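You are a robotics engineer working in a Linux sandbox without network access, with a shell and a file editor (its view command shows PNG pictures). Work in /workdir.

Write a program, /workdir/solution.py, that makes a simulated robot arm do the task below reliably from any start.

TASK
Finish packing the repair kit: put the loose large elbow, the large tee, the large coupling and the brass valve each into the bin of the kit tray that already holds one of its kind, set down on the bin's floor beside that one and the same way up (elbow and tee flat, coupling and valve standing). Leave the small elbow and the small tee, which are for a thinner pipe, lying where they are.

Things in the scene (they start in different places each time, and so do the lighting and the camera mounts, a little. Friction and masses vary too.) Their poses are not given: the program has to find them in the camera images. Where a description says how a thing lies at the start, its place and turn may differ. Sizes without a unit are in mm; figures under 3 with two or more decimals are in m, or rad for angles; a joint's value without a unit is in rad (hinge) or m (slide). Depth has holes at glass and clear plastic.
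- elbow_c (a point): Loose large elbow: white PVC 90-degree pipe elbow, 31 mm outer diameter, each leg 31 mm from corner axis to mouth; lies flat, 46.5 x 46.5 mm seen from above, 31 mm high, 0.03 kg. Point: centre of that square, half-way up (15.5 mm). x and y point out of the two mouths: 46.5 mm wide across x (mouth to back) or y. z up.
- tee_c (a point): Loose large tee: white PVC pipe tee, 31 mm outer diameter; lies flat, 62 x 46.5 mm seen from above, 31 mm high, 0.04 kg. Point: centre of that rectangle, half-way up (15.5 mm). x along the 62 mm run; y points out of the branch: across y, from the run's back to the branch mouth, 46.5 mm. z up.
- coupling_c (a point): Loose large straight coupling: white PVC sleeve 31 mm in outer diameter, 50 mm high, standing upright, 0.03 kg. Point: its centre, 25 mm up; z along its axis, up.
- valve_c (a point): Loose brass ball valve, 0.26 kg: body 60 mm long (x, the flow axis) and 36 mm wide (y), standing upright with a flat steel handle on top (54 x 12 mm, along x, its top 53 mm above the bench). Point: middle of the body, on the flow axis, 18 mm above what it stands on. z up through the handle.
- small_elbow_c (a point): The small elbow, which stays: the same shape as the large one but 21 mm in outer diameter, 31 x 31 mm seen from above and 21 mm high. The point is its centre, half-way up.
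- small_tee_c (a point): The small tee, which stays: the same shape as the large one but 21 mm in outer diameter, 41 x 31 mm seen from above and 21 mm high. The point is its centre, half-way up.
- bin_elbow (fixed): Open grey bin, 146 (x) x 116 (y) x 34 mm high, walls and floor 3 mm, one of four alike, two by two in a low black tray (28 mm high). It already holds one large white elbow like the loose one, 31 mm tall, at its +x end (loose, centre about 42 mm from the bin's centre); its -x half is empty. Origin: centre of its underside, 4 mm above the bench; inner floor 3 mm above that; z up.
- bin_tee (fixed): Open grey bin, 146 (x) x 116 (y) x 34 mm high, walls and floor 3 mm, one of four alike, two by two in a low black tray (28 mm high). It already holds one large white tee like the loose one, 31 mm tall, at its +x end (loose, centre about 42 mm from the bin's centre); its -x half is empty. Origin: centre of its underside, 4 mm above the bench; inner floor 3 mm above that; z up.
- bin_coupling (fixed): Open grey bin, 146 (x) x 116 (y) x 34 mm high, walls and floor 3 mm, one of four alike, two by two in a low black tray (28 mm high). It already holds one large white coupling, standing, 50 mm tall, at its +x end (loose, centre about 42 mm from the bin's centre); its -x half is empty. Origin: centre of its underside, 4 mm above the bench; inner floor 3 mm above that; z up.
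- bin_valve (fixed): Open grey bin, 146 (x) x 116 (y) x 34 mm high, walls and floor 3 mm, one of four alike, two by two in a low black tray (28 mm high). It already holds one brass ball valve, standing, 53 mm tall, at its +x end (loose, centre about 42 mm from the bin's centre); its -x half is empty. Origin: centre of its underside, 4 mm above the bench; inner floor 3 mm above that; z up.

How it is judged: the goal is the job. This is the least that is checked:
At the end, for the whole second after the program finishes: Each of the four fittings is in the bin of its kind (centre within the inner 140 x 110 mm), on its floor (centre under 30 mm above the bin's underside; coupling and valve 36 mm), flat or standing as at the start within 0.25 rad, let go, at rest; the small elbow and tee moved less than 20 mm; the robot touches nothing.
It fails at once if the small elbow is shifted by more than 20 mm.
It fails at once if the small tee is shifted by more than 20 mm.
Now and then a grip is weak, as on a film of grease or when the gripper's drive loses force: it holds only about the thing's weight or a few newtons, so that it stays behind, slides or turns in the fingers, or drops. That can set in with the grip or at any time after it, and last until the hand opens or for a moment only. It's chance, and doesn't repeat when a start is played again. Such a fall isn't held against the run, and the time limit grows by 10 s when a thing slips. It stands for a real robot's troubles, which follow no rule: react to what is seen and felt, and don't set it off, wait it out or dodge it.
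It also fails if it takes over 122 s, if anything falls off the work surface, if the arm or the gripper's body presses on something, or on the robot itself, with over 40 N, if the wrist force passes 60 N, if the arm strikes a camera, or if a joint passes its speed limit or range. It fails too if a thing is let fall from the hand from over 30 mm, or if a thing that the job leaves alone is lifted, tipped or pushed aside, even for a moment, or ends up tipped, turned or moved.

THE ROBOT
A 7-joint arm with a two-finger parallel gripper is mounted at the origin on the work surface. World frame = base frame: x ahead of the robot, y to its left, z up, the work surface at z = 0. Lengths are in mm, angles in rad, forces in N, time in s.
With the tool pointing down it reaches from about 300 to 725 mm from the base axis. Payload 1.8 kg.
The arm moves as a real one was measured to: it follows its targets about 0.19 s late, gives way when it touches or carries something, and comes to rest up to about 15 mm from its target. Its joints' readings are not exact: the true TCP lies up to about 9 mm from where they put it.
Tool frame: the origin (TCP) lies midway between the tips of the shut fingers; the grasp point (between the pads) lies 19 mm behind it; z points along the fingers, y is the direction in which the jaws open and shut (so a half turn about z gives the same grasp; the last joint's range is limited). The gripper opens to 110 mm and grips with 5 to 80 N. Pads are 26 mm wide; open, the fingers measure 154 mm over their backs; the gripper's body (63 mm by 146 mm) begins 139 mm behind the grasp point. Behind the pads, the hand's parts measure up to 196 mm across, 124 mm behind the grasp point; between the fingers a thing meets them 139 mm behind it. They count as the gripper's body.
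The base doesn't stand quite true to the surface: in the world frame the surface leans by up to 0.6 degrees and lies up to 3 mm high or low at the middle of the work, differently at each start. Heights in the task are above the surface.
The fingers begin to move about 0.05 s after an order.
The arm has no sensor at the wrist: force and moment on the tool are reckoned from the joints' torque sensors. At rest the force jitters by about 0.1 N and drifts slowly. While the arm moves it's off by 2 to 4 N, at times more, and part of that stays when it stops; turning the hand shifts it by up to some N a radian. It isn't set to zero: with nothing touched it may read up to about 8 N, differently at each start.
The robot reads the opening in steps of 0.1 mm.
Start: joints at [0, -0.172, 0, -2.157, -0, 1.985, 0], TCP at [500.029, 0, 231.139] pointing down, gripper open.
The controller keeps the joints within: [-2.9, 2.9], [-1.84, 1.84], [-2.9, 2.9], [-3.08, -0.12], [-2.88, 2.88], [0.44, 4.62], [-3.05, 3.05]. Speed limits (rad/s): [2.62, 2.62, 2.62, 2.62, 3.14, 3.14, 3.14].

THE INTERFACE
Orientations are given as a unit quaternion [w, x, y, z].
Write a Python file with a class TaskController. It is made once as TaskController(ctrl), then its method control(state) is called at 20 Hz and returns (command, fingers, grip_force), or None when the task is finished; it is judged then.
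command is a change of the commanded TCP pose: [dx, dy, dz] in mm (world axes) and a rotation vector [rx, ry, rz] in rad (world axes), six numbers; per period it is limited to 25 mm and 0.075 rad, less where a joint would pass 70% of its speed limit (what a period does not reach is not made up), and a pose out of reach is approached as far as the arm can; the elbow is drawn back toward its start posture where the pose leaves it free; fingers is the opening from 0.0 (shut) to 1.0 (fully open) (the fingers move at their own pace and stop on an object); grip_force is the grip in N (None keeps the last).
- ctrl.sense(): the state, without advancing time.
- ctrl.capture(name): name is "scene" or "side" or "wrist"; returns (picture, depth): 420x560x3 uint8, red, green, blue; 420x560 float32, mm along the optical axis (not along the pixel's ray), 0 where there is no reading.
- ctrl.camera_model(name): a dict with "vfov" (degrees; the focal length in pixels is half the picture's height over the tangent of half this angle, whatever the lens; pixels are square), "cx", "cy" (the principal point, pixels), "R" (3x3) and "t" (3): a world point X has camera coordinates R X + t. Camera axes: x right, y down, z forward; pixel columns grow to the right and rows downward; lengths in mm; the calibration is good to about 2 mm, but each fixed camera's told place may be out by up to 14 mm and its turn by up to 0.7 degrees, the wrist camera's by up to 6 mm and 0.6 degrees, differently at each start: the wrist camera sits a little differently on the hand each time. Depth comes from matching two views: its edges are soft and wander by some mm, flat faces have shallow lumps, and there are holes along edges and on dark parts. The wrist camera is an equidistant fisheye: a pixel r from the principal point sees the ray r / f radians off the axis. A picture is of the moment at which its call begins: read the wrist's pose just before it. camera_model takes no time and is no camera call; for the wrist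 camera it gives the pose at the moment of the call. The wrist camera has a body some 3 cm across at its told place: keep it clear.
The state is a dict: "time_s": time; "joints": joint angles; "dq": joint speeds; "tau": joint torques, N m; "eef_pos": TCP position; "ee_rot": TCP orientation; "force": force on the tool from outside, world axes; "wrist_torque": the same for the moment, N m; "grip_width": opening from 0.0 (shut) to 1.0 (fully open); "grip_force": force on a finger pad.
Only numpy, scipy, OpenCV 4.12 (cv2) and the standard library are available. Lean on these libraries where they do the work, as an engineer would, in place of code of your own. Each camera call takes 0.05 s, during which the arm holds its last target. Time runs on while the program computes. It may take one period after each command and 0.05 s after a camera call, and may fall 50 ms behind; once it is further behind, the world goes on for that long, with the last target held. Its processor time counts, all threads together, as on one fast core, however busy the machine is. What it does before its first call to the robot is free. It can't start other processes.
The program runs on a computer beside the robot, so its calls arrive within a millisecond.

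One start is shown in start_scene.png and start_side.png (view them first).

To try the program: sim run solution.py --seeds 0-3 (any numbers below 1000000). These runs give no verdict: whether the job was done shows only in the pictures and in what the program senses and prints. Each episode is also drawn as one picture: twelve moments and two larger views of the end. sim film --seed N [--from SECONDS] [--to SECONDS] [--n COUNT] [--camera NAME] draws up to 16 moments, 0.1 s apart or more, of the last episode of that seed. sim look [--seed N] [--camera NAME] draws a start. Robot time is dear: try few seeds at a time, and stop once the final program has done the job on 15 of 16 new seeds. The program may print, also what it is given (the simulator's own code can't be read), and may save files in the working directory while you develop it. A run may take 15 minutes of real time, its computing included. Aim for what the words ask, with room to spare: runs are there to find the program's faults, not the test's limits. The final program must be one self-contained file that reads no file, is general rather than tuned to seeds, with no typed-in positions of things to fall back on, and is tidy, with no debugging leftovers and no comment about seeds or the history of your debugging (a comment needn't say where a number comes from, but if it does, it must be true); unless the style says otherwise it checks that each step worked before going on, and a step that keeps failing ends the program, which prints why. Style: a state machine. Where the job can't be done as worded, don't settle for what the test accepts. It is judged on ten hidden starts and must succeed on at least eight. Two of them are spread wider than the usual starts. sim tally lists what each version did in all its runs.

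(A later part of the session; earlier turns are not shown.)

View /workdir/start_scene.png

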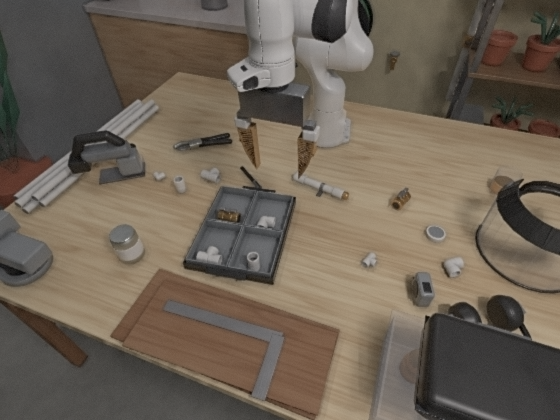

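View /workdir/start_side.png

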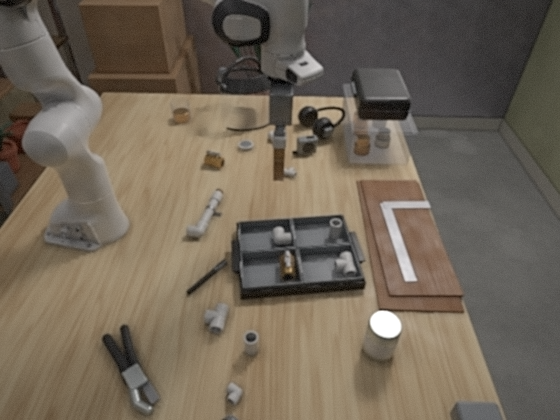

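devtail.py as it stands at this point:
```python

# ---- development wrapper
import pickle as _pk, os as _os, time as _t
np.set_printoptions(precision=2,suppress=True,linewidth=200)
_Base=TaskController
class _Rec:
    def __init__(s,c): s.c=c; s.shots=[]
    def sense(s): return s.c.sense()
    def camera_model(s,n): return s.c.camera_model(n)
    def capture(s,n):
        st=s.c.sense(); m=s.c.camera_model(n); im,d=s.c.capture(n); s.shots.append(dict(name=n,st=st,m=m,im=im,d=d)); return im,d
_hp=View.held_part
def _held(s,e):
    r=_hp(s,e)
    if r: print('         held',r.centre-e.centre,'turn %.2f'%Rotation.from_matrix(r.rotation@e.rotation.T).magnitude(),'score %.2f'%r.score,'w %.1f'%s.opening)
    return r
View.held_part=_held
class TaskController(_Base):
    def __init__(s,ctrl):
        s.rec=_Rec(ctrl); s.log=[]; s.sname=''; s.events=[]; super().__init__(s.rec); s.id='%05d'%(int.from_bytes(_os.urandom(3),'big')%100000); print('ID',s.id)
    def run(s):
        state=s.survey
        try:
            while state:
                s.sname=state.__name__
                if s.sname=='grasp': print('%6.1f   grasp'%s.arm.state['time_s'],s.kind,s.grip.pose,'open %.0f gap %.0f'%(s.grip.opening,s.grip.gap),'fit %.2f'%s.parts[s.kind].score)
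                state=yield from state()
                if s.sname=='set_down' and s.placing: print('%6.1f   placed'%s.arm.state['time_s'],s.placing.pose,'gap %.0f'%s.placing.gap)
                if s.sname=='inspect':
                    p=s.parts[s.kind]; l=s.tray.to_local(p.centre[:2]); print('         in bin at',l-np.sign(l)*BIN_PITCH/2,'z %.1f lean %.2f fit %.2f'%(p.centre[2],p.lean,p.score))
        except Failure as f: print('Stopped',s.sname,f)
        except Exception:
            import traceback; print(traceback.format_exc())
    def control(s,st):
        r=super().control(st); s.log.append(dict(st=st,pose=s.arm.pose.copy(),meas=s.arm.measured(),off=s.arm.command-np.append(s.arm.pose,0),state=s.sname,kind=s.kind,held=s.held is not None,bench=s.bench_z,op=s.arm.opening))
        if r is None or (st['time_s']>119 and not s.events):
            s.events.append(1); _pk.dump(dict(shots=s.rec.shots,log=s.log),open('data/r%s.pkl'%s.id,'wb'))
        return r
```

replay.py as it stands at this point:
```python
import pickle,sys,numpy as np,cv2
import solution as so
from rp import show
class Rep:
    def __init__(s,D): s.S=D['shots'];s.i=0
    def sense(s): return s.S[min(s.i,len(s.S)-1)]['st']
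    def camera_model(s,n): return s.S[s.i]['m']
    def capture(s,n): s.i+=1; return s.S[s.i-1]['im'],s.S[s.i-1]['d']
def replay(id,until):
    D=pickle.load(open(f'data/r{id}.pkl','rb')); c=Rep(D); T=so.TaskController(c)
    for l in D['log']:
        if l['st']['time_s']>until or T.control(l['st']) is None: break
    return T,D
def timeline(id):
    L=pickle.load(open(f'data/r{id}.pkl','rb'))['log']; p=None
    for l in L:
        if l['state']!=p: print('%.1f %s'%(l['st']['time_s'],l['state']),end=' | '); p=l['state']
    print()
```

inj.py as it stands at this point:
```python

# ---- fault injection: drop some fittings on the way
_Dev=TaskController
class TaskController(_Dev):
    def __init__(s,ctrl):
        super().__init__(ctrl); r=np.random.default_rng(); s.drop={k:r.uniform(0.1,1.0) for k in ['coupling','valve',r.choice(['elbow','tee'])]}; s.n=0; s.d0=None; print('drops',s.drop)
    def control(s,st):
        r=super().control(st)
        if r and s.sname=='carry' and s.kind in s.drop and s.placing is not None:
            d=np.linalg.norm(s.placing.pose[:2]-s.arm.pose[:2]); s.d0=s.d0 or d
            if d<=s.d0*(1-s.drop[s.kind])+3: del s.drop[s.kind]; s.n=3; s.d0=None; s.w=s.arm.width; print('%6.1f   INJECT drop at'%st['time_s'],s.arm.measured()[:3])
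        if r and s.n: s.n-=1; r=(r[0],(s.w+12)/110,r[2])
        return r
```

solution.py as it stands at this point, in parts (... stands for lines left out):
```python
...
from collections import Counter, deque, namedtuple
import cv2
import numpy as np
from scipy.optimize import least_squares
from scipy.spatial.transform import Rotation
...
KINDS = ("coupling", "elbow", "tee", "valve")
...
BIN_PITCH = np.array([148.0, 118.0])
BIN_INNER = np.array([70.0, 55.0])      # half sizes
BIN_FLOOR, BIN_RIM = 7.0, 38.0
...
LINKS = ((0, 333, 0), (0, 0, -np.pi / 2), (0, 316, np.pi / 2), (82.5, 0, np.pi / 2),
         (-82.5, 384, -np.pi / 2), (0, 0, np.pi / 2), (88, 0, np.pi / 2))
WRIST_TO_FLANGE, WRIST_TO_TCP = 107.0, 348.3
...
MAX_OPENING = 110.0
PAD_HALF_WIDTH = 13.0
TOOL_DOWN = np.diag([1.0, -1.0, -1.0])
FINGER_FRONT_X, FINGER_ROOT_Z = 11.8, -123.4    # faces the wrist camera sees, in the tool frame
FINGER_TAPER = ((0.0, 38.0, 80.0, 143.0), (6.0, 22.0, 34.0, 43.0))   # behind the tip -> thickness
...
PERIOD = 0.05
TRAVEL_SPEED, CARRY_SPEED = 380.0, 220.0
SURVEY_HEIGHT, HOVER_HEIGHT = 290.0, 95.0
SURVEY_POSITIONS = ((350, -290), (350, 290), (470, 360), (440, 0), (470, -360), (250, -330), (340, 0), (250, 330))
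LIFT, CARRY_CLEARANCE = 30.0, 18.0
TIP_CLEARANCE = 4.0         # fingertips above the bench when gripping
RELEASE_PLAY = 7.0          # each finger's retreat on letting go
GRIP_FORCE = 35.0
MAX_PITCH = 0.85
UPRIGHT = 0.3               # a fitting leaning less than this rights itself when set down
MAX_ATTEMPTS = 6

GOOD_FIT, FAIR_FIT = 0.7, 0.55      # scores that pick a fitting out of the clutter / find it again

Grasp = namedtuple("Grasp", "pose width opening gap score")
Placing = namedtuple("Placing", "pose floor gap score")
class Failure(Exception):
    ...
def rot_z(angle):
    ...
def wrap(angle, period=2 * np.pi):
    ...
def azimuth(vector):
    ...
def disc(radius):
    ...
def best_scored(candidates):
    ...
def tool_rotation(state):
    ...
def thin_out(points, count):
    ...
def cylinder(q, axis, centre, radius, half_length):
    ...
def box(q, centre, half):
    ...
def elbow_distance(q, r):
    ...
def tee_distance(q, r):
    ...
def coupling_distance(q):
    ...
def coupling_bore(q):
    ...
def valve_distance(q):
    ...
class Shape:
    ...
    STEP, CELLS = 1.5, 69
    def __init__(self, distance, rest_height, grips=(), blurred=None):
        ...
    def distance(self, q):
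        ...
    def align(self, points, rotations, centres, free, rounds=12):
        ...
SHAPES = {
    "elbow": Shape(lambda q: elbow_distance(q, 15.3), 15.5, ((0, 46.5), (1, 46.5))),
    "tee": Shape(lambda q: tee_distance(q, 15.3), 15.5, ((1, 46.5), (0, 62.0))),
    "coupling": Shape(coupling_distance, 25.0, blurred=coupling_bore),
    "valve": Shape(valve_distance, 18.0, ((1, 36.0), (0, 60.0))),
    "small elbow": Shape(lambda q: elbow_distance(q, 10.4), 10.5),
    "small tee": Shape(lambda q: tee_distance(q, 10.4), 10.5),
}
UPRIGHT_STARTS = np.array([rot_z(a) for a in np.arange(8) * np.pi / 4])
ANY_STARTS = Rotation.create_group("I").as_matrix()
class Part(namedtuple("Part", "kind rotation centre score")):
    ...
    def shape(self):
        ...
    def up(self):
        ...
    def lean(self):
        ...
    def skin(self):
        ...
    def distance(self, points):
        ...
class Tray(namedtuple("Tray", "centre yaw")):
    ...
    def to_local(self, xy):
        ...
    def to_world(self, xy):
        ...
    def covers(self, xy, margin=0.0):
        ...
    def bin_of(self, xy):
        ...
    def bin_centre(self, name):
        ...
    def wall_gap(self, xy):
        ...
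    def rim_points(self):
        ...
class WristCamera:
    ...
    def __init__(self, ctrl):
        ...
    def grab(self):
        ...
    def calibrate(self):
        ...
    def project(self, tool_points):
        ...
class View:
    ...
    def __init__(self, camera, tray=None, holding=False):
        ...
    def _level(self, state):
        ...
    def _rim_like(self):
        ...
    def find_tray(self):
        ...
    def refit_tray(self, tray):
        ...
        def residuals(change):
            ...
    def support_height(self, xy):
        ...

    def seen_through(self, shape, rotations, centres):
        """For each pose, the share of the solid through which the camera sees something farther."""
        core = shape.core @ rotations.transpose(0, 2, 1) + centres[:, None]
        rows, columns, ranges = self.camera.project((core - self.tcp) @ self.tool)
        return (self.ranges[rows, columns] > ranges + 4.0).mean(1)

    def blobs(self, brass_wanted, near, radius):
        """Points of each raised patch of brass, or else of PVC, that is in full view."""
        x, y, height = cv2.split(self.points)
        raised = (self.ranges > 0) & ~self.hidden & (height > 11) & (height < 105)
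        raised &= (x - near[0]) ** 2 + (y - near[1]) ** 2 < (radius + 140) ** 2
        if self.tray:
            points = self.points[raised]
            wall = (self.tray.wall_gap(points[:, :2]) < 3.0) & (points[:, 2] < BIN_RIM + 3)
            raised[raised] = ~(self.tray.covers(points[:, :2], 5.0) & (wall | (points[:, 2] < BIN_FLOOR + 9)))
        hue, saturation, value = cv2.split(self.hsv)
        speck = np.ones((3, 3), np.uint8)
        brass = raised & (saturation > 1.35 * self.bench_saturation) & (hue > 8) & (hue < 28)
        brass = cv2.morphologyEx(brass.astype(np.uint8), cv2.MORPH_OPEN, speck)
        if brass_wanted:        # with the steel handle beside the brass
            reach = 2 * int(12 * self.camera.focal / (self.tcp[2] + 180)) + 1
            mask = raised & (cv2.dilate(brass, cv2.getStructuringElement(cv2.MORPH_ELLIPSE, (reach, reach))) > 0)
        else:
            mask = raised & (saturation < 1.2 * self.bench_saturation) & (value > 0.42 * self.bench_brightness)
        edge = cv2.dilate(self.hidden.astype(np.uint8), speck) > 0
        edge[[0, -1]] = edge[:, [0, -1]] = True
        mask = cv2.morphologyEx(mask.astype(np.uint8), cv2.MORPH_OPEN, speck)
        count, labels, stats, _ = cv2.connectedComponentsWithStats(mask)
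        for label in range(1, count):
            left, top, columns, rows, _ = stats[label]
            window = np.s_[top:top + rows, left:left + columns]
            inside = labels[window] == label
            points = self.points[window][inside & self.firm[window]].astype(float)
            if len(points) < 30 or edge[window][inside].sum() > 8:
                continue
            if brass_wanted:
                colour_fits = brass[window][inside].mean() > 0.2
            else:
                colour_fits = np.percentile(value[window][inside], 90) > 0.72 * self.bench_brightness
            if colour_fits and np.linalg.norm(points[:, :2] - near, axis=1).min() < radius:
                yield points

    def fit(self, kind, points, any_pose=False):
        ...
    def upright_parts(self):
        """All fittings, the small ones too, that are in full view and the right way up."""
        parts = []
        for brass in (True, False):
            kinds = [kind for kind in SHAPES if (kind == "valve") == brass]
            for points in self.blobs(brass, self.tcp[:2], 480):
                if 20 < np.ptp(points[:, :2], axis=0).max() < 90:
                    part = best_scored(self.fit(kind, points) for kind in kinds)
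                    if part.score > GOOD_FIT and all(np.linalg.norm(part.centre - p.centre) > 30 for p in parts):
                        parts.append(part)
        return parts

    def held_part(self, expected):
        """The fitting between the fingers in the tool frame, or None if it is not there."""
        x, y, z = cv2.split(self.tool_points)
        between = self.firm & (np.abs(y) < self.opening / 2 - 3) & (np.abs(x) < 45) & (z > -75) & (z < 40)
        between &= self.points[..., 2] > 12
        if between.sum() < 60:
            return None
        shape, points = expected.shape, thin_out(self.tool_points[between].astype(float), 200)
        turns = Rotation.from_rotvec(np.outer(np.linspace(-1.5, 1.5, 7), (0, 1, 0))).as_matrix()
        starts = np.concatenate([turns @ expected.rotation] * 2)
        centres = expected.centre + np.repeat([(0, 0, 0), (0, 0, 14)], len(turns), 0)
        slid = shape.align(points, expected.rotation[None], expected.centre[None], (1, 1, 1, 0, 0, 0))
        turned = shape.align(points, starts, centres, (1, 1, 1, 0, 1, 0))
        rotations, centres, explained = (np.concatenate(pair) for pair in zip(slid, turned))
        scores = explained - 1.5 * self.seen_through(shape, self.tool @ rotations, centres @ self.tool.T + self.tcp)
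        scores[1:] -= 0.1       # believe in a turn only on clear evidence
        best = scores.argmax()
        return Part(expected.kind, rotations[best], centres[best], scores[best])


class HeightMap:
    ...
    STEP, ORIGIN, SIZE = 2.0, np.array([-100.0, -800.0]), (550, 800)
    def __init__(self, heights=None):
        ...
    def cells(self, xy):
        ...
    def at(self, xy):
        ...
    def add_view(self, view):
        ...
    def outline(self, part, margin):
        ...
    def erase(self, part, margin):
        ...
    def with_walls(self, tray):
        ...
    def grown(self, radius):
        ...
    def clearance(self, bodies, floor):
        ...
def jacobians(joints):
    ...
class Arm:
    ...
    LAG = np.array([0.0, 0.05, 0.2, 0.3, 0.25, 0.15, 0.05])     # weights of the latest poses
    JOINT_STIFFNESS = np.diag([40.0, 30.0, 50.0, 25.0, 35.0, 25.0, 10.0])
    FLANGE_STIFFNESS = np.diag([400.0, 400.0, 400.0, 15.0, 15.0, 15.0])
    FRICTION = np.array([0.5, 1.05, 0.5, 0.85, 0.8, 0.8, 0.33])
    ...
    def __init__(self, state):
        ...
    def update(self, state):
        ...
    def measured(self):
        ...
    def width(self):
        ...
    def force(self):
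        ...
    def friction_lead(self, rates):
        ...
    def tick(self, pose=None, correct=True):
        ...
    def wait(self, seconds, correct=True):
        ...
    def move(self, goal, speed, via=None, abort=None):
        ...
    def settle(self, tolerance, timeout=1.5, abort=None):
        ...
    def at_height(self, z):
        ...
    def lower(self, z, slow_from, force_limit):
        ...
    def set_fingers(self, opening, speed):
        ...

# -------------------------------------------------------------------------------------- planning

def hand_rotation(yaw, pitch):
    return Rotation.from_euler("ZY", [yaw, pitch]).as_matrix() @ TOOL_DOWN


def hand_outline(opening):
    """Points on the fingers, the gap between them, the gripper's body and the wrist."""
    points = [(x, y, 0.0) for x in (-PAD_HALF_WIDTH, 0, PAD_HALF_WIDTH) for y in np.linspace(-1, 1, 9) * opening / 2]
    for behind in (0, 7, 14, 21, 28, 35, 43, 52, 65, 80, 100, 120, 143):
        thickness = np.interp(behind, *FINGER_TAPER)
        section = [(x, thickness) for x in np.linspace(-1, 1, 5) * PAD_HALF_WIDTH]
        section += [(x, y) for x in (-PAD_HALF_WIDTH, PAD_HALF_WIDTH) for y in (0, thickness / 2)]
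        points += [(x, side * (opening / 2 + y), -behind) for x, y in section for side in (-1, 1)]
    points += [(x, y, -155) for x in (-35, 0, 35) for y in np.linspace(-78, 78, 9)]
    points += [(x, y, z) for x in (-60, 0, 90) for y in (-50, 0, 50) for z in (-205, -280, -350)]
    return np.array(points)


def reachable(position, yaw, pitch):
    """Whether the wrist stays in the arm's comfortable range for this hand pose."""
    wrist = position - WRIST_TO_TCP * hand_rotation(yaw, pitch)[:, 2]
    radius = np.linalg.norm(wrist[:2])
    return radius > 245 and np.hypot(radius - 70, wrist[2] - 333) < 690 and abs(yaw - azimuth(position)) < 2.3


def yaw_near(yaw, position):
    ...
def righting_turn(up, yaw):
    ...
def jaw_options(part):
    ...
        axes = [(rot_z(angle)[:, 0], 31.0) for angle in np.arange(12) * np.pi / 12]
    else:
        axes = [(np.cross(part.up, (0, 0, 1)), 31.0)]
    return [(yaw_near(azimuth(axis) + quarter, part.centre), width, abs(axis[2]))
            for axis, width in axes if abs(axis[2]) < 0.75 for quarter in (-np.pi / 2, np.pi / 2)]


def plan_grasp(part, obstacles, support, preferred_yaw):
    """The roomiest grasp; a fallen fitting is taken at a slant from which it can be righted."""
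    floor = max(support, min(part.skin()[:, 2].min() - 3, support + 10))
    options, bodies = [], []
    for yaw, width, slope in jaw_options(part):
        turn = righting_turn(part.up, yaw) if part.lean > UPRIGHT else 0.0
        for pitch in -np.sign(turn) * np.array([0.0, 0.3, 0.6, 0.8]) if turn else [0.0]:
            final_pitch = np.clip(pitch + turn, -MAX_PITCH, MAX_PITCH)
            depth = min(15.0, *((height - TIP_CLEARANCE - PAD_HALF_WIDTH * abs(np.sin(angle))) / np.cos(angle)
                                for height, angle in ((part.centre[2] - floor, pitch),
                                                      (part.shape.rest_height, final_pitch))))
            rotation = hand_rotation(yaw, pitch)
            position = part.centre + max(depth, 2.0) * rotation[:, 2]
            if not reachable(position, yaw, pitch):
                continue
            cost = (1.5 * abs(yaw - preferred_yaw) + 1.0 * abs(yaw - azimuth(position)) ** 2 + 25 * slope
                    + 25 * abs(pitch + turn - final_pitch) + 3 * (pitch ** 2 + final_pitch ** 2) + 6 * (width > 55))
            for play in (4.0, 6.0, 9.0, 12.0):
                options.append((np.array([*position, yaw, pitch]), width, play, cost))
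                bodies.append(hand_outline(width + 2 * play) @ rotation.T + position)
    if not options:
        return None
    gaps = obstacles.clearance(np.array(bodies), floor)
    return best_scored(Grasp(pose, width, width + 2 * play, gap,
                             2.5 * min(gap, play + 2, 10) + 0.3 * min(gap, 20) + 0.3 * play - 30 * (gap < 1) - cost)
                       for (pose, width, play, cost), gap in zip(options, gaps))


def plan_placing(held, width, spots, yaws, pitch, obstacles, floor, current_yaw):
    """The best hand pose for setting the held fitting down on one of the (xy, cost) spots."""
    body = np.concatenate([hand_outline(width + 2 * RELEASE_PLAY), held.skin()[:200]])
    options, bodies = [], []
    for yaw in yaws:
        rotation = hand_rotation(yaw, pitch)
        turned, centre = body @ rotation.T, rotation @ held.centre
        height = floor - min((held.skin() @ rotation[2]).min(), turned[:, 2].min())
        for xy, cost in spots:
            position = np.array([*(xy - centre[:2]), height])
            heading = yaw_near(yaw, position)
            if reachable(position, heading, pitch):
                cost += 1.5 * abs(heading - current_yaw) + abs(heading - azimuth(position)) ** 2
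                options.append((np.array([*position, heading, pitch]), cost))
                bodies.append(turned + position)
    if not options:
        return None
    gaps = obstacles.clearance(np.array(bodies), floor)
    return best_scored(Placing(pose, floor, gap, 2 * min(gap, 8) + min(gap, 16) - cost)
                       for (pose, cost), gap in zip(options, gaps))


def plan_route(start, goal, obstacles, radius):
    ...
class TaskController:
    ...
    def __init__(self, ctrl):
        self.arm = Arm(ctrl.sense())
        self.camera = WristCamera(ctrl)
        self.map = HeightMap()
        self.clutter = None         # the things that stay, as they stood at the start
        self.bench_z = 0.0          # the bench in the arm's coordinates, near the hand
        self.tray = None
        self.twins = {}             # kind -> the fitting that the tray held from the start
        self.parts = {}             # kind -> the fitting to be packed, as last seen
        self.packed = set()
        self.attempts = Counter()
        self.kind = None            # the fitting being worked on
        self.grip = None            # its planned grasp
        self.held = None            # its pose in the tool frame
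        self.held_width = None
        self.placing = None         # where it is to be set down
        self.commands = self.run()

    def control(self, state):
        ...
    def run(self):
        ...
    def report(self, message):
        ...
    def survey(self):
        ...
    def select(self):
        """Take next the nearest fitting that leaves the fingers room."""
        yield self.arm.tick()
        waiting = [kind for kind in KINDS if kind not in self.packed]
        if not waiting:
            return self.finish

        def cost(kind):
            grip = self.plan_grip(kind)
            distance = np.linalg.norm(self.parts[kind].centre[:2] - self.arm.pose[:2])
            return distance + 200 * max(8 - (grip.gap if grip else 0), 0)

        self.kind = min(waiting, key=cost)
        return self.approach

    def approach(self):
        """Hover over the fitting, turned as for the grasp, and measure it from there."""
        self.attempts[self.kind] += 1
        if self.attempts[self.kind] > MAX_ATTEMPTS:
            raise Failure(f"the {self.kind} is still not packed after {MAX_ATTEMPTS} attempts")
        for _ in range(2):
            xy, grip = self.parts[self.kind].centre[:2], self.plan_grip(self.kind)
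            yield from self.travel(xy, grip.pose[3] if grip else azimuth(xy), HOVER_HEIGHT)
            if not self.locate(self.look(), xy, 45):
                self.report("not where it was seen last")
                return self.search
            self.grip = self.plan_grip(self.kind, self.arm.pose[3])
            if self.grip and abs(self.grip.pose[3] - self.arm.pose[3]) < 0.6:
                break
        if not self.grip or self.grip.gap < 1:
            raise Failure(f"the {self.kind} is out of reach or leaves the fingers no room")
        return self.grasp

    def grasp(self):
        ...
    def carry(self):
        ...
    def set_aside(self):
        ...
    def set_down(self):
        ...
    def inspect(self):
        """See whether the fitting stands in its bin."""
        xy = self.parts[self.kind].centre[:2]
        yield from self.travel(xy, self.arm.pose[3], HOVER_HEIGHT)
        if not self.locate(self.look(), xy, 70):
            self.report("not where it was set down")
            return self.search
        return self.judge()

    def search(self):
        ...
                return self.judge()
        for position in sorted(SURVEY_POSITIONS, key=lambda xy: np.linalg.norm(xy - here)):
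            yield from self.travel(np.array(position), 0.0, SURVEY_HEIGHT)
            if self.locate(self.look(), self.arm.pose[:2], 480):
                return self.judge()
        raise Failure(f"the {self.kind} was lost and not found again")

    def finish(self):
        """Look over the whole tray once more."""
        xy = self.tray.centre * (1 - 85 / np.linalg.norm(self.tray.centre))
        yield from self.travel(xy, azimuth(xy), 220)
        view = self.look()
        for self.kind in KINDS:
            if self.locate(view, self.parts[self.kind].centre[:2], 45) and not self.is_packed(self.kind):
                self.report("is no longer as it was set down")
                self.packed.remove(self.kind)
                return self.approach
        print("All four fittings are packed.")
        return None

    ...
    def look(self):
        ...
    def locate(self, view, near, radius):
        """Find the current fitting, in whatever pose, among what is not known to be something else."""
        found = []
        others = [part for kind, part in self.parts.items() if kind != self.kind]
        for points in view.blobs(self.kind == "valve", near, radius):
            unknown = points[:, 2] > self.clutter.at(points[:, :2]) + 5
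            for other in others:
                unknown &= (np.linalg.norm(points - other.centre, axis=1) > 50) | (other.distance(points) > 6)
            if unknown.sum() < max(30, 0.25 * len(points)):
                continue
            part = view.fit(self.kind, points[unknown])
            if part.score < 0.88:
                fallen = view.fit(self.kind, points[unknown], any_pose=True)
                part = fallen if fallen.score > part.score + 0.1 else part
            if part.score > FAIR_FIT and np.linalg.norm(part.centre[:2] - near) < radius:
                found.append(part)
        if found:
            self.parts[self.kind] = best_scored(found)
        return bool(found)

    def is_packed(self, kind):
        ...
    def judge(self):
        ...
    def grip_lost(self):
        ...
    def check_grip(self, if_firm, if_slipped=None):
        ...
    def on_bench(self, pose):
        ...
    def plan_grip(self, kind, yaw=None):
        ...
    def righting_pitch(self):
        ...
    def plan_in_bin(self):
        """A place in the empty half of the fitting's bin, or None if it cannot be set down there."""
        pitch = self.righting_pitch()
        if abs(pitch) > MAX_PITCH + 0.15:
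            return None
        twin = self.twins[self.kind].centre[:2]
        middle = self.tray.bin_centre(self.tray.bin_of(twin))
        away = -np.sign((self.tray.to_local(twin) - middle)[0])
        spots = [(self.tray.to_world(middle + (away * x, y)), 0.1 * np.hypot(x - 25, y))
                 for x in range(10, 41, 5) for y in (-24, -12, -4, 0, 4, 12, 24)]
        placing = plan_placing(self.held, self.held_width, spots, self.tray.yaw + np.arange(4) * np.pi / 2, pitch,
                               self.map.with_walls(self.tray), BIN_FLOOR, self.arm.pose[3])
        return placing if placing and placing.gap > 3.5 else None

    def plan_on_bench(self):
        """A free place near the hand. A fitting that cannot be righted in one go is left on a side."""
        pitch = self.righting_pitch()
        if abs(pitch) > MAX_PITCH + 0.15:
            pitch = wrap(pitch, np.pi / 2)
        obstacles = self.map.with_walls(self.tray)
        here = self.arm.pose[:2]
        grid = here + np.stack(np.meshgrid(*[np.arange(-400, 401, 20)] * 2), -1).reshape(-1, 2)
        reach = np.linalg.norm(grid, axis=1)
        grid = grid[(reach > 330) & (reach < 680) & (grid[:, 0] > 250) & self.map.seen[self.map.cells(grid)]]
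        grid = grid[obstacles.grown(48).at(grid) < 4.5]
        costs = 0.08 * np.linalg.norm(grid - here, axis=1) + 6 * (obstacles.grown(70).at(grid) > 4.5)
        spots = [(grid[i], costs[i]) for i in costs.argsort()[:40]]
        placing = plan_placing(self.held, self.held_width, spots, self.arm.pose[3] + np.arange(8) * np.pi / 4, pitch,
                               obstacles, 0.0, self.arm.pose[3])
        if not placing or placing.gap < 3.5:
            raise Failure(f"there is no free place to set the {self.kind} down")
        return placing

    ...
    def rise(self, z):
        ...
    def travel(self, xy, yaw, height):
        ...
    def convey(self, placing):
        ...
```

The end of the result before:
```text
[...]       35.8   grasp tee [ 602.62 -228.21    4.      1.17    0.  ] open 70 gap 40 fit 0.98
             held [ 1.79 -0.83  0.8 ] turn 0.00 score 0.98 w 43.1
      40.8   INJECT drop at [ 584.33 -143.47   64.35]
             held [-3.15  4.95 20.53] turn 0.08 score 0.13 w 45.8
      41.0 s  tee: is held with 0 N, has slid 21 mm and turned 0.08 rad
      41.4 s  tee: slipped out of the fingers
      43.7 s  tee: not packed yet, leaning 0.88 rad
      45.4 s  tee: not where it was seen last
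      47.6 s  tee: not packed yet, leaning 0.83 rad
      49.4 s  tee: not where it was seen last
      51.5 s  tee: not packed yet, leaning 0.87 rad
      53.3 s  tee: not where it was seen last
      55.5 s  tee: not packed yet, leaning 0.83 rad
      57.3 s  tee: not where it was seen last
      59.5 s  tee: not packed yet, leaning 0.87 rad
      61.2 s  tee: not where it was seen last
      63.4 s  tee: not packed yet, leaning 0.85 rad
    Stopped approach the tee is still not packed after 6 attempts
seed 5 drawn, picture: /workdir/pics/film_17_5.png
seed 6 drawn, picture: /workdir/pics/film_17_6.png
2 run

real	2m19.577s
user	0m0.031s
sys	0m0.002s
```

```bash
cd /workdir; python3 - <<'E'
s=open('devtail.py').read()
s=s.replace("_pk.dump(dict(shots=s.rec.shots,log=s.log),open('data/r%s.pkl'%s.id,'wb'))","_pk.dump(dict(shots=[],log=s.log),open('data/r%s.pkl'%s.id,'wb')); [_pk.dump(s.rec.shots[i:i+20],open('data/r%s.%03d.shots'%(s.id,i),'wb')) for i in range(0,len(s.rec.shots),20)]")
s=s.replace("st['time_s']>119 and","st['time_s']>121 and")
open('devtail.py','w').write(s)
s=open('replay.py').read()
s=s.replace("D=pickle.load(open(f'data/r{id}.pkl','rb')); c=Rep(D)","D=load(id); c=Rep(D)")
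s+='''
import glob
def load(id):
    D=pickle.load(open(f'data/r{id}.pkl','rb'))
    for f in sorted(glob.glob(f'data/r{id}.*.shots')): D['shots']+=pickle.load(open(f,'rb'))
    return D
def pics(D,t0,t1,fn='v.png'):
    ims=[s['im'][...,::-1].copy() for s in D['shots'] if t0<=s['st']['time_s']<=t1][:9]
    for im,s in zip(ims,[s for s in D['shots'] if t0<=s['st']['time_s']<=t1]): cv2.putText(im,'%.1f'%s['st']['time_s'],(5,410),0,1,(0,255,255),2)
    while len(ims)%3: ims.append(ims[0]*0)
    cv2.imwrite(fn,np.vstack([np.hstack(ims[i:i+3]) for i in range(0,len(ims),3)]))
'''
open('replay.py','w').write(s)
E
cat > t7.py <<'E'
from replay import *
T,D=replay('09789',45.45); pics(D,23,48); p=T.parts['tee']; print(p); v=T.view
for P in v.blobs(False,p.centre[:2],45):
    u=P[:,2]>T.clutter.at(P[:,:2])+5; print(len(P),u.sum(),np.ptp(P,axis=0),v.fit('tee',P[u],True)[2:] if u.sum()>10 else 0)
E
python3 t7.py; df -h . | tail -1; du -sh data
```

View /workdir/v.png

```text
  16.3 s  elbow: packed
  23.6 s  valve: is held with 1 N, has slid 29 mm and turned 0.84 rad
  24.0 s  valve: is held with 8 N, has slid 7 mm and turned 0.00 rad
  33.2 s  valve: packed
  41.0 s  tee: is held with 0 N, has slid 21 mm and turned 0.08 rad
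  41.4 s  tee: slipped out of the fingers
  43.7 s  tee: not packed yet, leaning 0.88 rad
  45.4 s  tee: not where it was seen last
Part(kind='tee', rotation=array([[-0.93,  0.22, -0.28],
       [-0.35, -0.59,  0.72],
       [-0.  ,  0.77,  0.63]]), centre=array([575.64, -92.5 ,  27.91]), score=np.float64(0.7773370161453484))
/dev/vda        252G  2.6G   79G   4% /
461M	data
```

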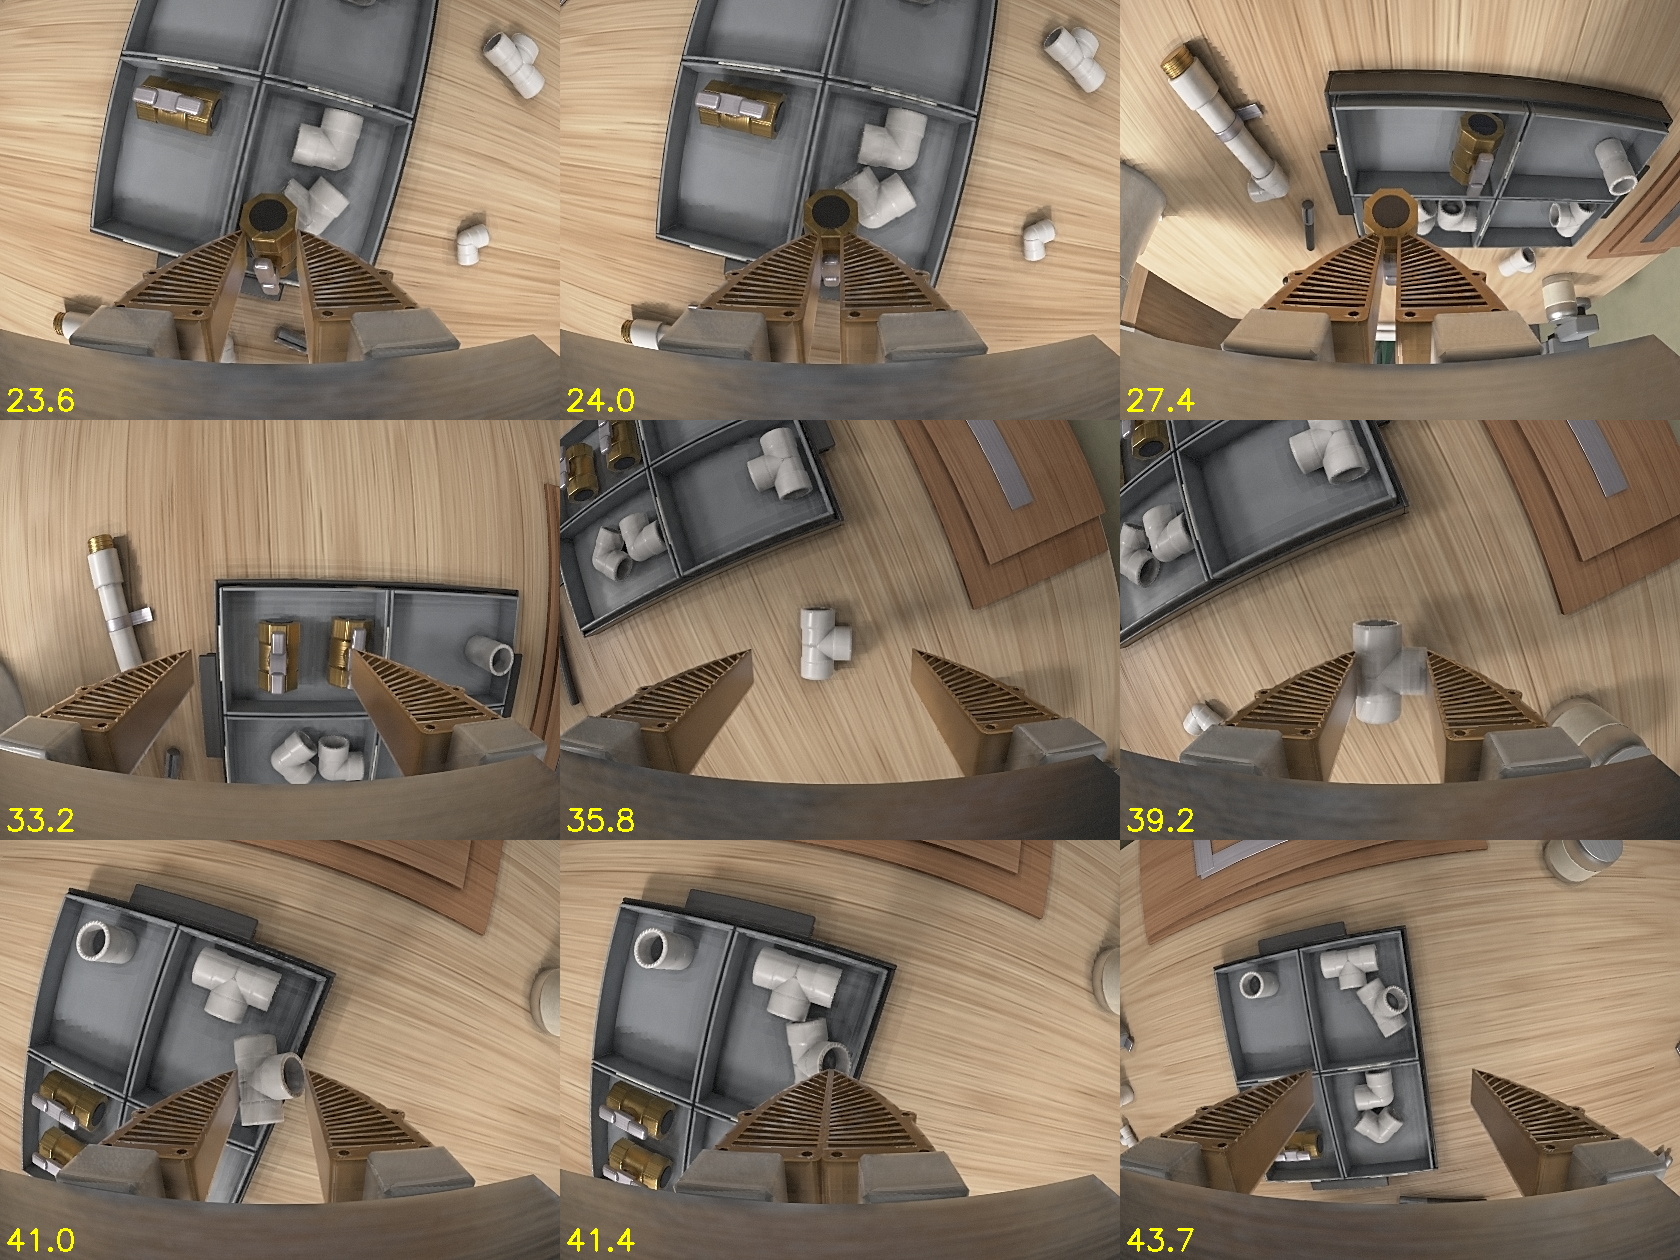

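```bash
cd /workdir; python3 - <<'E'
s=open('solution.py').read()
def rep(a,b,n=1):
    global s
    assert s.count(a)==n,(a,s.count(a)); s=s.replace(a,b)
rep('''    def blobs(self, brass_wanted, near, radius):
        """Points of each raised patch of brass, or else of PVC, that is in full view."""''','''    def blobs(self, brass_wanted, near, radius, whole=False):
        """Points of each raised patch of brass, or else of PVC; with `whole`, only those in full view."""''')
rep("if len(points) < 30 or edge[window][inside].sum() > 8:","if len(points) < 30 or (whole and edge[window][inside].sum() > 8):")
rep("self.blobs(brass, self.tcp[:2], 480)","self.blobs(brass, self.tcp[:2], 480, whole=True)")
rep('''    def blobs(self''','''    def shows(self, part):
        """Whether nearly all of the fitting is inside the picture and clear of the hand."""
        rows, columns, _ = self.camera.project((part.skin() - self.tcp) @ self.tool)
        return (self.hidden[rows, columns] | (rows % 419 == 0) | (columns % 559 == 0)).mean() < 0.2

    def blobs(self''')
rep("if part.score > FAIR_FIT and np.linalg.norm(part.centre[:2] - near) < radius:","if part.score > FAIR_FIT and np.linalg.norm(part.centre[:2] - near) < radius and view.shows(part):")
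rep('''        return Part(expected.kind, rotations[best], centres[best], scores[best])
''','''        return Part(expected.kind, rotations[best], centres[best], scores[best]) if scores[best] > 0.4 else None
''')
a=s.index('def plan_grasp('); b=s.index('def plan_placing')
s=s[:a]+'''def square_grips(part, floor):
    """(pose, width, cost) of grips across the middle; slanted so that a fallen fitting can be righted."""
    for yaw, width, slope in jaw_options(part):
        turns = [righting_turn(part.up, yaw) if part.lean > UPRIGHT else 0.0]
        if part.kind != "valve" and abs(turns[0]) > 1.1:
            turns.append(righting_turn(-part.up, yaw))
        for turn in turns:
            for pitch in -np.sign(turn) * np.array([0.0, 0.3, 0.62, 0.78, 0.92]) if turn else [0.0]:
                final_pitch = pitch + turn
                cost = 25 * slope + 11 * (width > WIDE_GRIP) + 3 * pitch ** 2
                if abs(final_pitch) > MAX_PITCH:
                    final_pitch, cost = pitch, cost + 22
                depth = min((height - TIP_CLEARANCE - PAD_HALF_WIDTH * abs(np.sin(angle))) / np.cos(angle)
                            for height, angle in ((part.centre[2] - floor, pitch), (part.shape.rest_height, final_pitch)))
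                position = part.centre + np.clip(depth, 2.0, 15.0) * hand_rotation(yaw, pitch)[:, 2]
                yield np.array([*position, yaw, pitch]), width, cost + 3 * final_pitch ** 2


def pinches(part, floor):
    """(pose, width, cost) of upright grips wherever two faces oppose, for a fitting that lies wedged."""
    skin = part.skin() - (*part.centre[:2], 0)
    normals = part.shape.distance(part.shape.skin)[1] @ part.rotation.T
    for yaw in np.arange(24) * np.pi / 12:
        x, y, z = (skin @ rot_z(yaw)).T
        facing = normals @ rot_z(yaw)[:, 1]
        for tip in np.linspace(floor + TIP_CLEARANCE, max(z.max() - 22, floor + TIP_CLEARANCE), 3):
            for offset in (-24, -12, 0, 12, 24):
                swept = (np.abs(x - offset) < PAD_HALF_WIDTH + 2) & (z > tip - 2)
                if swept.sum() < 40:
                    continue
                low, high = y[swept].min(), y[swept].max()
                left, right = swept & (y < low + 1.5), swept & (y > high - 1.5)
                mismatch = np.hypot(x[left].mean() - x[right].mean(), z[left].mean() - z[right].mean())
                if (min(-facing[left].mean(), facing[right].mean()) > 0.7 and mismatch < 12 and high - low > 25
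                        and min(z[left].mean(), z[right].mean()) > tip + 4):
                    xy = part.centre[:2] + rot_z(yaw)[:2, :2] @ (offset, (low + high) / 2)
                    yield np.array([*xy, tip, yaw_near(yaw, xy), 0.0]), high - low, 24 + 0.2 * abs(offset) + 0.3 * mismatch


def plan_grasp(part, obstacles, support, current_yaw):
    """The grasp that best combines room for the fingers with little turning of the hand."""
    floor = max(support, min(part.skin()[:, 2].min() - 3, support + 10))
    found = []
    for grips in (square_grips, pinches):
        options = [(pose, width, play, cost + 1.5 * abs(pose[3] - current_yaw) + (pose[3] - azimuth(pose)) ** 2)
                   for pose, width, cost in grips(part, floor) if reachable(pose[:3], *pose[3:])
                   for play in (4.0, 6.0, 9.0, 12.0)]
        if options:
            bodies = [hand_outline(width + 2 * play) @ hand_rotation(*pose[3:]).T + pose[:3] for pose, width, play, _ in options]
            found += [Grasp(pose, width, width + 2 * play, gap, 3.5 * min(gap, play + 2, 10) + 0.3 * (min(gap, 20) + play) - cost)
                      for (pose, width, play, cost), gap in zip(options, obstacles.clearance(np.array(bodies), floor)) if gap > 1]
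        if found and best_scored(found).gap > 4.5:
            break
    return best_scored(found) if found else None


'''+s[b:]
a=s.index('def hand_outline('); b=s.index('def reachable')
s=s[:a]+'''def outline_table():
    """Points on the fingers, the gap between them, the gripper's body and the wrist.

    Each row is x, y, z with the fingers shut, and how far y moves per mm that they open.
    """
    rows = [(x, 0, 0, share) for x in (-PAD_HALF_WIDTH, 0, PAD_HALF_WIDTH) for share in np.linspace(-0.5, 0.5, 9)]
    for behind in (0, 7, 14, 21, 28, 35, 43, 52, 65, 80, 100, 120, 143):
        thickness = np.interp(behind, *FINGER_TAPER)
        section = [(x, thickness) for x in np.linspace(-1, 1, 5) * PAD_HALF_WIDTH]
        section += [(x, y) for x in (-PAD_HALF_WIDTH, PAD_HALF_WIDTH) for y in (0, thickness / 2)]
        rows += [(x, side * y, -behind, side / 2) for x, y in section for side in (-1, 1)]
    rows += [(x, y, -155, 0) for x in (-35, 0, 35) for y in np.linspace(-78, 78, 9)]
    rows += [(x, y, z, 0) for x in (-60, 0, 90) for y in (-50, 0, 50) for z in (-205, -280, -350)]
    return np.array(rows, float)


HAND_OUTLINE = outline_table()


def hand_outline(opening):
    return HAND_OUTLINE[:, :3] + np.outer(HAND_OUTLINE[:, 3], (0, opening, 0))


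'''+s[b:]
rep("MAX_PITCH = 0.85","MAX_PITCH = 1.0")
rep("abs(pitch) < MAX_PITCH + 0.15","abs(pitch) < MAX_PITCH + 0.1")
rep('''        pitch = self.righting_pitch()
        if abs(pitch) > MAX_PITCH + 0.15:
            return None
''','''        pitch = self.righting_pitch()
        if abs(pitch) > MAX_PITCH + 0.1 or abs(self.held.up[1]) > np.sin(UPRIGHT):
            return None
''')
rep('''(obstacles.grown(70).at(grid) > 4.5)
''','''(obstacles.grown(70).at(grid) > 4.5)
        if self.resting_pitch() != self.righting_pitch():       # it must then be reached at a slant
            costs += 0.2 * np.abs(np.linalg.norm(grid, axis=1) - 510)
''')
rep('''        if not self.grip or self.grip.gap < 1:
''','''        if not self.grip:
''')
rep('''                return self.search
            self.grip = self.plan''','''                return self.search
            if self.is_packed(self.kind):
                return self.judge()
            self.grip = self.plan''')
import re
s=re.sub(r"return self\.check_grip\((.*)\)\n",r"return (yield from self.check_grip(\1))\n",s)
rep('''        held = self.look().held_part(self.held)
        width, force = self.arm.width, self.arm.state["grip_force"]
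        if width < 5 or (force < 0.2 and (held is None or self.grip_lost())):
            self.report("slipped out of the fingers")
            return self.search
        if held is None:        # hidden: it hangs from the fingertips
            held = self.held._replace(centre=np.array([0.0, 0.0, 22.0]))
''','''        for _ in range(10):
            before = self.arm.width
            yield self.arm.tick()
            if abs(self.arm.width - before) < 0.5:
                break
        width, force = self.arm.width, self.arm.state["grip_force"]
        if width < 5:
            self.report("slipped out of the fingers")
            return self.search
        held = self.look().held_part(self.held)
        if held is None:        # if the fingers have closed in, it hangs from their tips
            held = self.held._replace(centre=np.array([0.0, 0.0, 22.0])) if self.grip_lost() else self.held
''')
rep('''        if shift < 8 and turn < UPRIGHT and not self.weak_grip and not self.grip_lost():
            return if_firm
        self.report(f"is held with {force:.0f} N, has slid {shift:.0f} mm and turned {turn:.2f} rad")
        self.held, self.held_width = held, width
''','''        firm = shift < 8 and turn < UPRIGHT and not self.weak_grip and not self.grip_lost()
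        self.held, self.held_width = held, width
        if firm:
            return if_firm
        self.report(f"is held with {force:.0f} N, has slid {shift:.0f} mm and turned {turn:.2f} rad")
''')
a=s.index('    def finish(self'); b=s.index('    # Checks')
s=s[:a]+'''    def review(self):
        """Look over the whole tray; a fitting that does not show as packed is taken up again."""
        xy = self.tray.centre * (1 - 85 / np.linalg.norm(self.tray.centre))
        yield from self.travel(xy, azimuth(xy), 220)
        view = self.look()
        for self.kind in KINDS:
            if not (self.locate(view, self.parts[self.kind].centre[:2], 45) and self.is_packed(self.kind)):
                self.report("needs a closer look")
                self.packed.remove(self.kind)
        self.reviewed = True
        return self.select

'''+s[b:]
rep('''        if not waiting:
            return self.finish
''','''        if not waiting and not self.reviewed:
            return self.review
        if not waiting:
            print("All four fittings are packed.")
            return None
''')
rep("        self.attempts = Counter()\n","        self.reviewed = False       # whether the tray has been looked over since the last grasp\n        self.attempts = Counter()\n")
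rep("        self.weak_grip = False\n        self.map.erase","        self.weak_grip = self.reviewed = False\n        self.map.erase")
open('solution.py','w').write(s)
s=open('inj.py').read()
s=s.replace("s.n=3;","s.n=6;").replace("(s.w+12)/110","(s.w+16)/110").replace("['coupling','valve',r.choice(['elbow','tee'])]","r.choice(['coupling','valve','elbow','tee'],2,replace=False,p=[.4,.3,.15,.15]).tolist()")
open('inj.py','w').write(s)
E
cat > t8.py <<'E'
from replay import *
import time
D=load('09789'); c=Rep(D); T=so.TaskController(c); T.camera.calibrate()
for i in (1,2,3):
    c.i=i; v=T.look(); T.tray=T.tray or v.find_tray()
    for p in v.upright_parts():
        if p.kind in so.KINDS:
            if T.tray.covers(p.centre[:2]): T.twins[p.kind]=p.moved(0.0,-T.tray.centre).moved(-T.tray.yaw,(0,0))
            else: T.parts[p.kind]=p
cl=so.HeightMap(T.map.heights)
for p in T.parts.values(): cl.erase(p,14)
T.clutter=cl.grown(4);T.kind='tee'
for i,s in enumerate(D['shots']):
    if 43<s['st']['time_s']<50:
        c.i=i; v=T.look(); t=time.time(); ok=T.locate(v,np.array([575,-92]),45); t1=time.time(); print(ok,T.parts['tee'][2:],T.parts['tee'].lean,T.plan_grip('tee'),t1-t,time.time()-t1)
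E
python3 t8.py
```

```text
True (array([575.64, -92.5 ,  27.91]), np.float64(0.7773370161453484)) 0.8839902960244641 None 0.02927088737487793 0.027170419692993164
True (array([581.01, -92.96,  22.5 ]), np.float64(0.6459701487775614)) 2.1073424255447017e-08 None 0.030805587768554688 0.031171321868896484
True (array([576.64, -92.41,  27.95]), np.float64(0.7994657800850462)) 0.8286447264691142 None 0.029435157775878906 0.03154325485229492
True (array([575.32, -95.39,  22.5 ]), np.float64(0.6396592106791029)) 2.1073424255447017e-08 None 0.0297091007232666 0.02875542640686035
```

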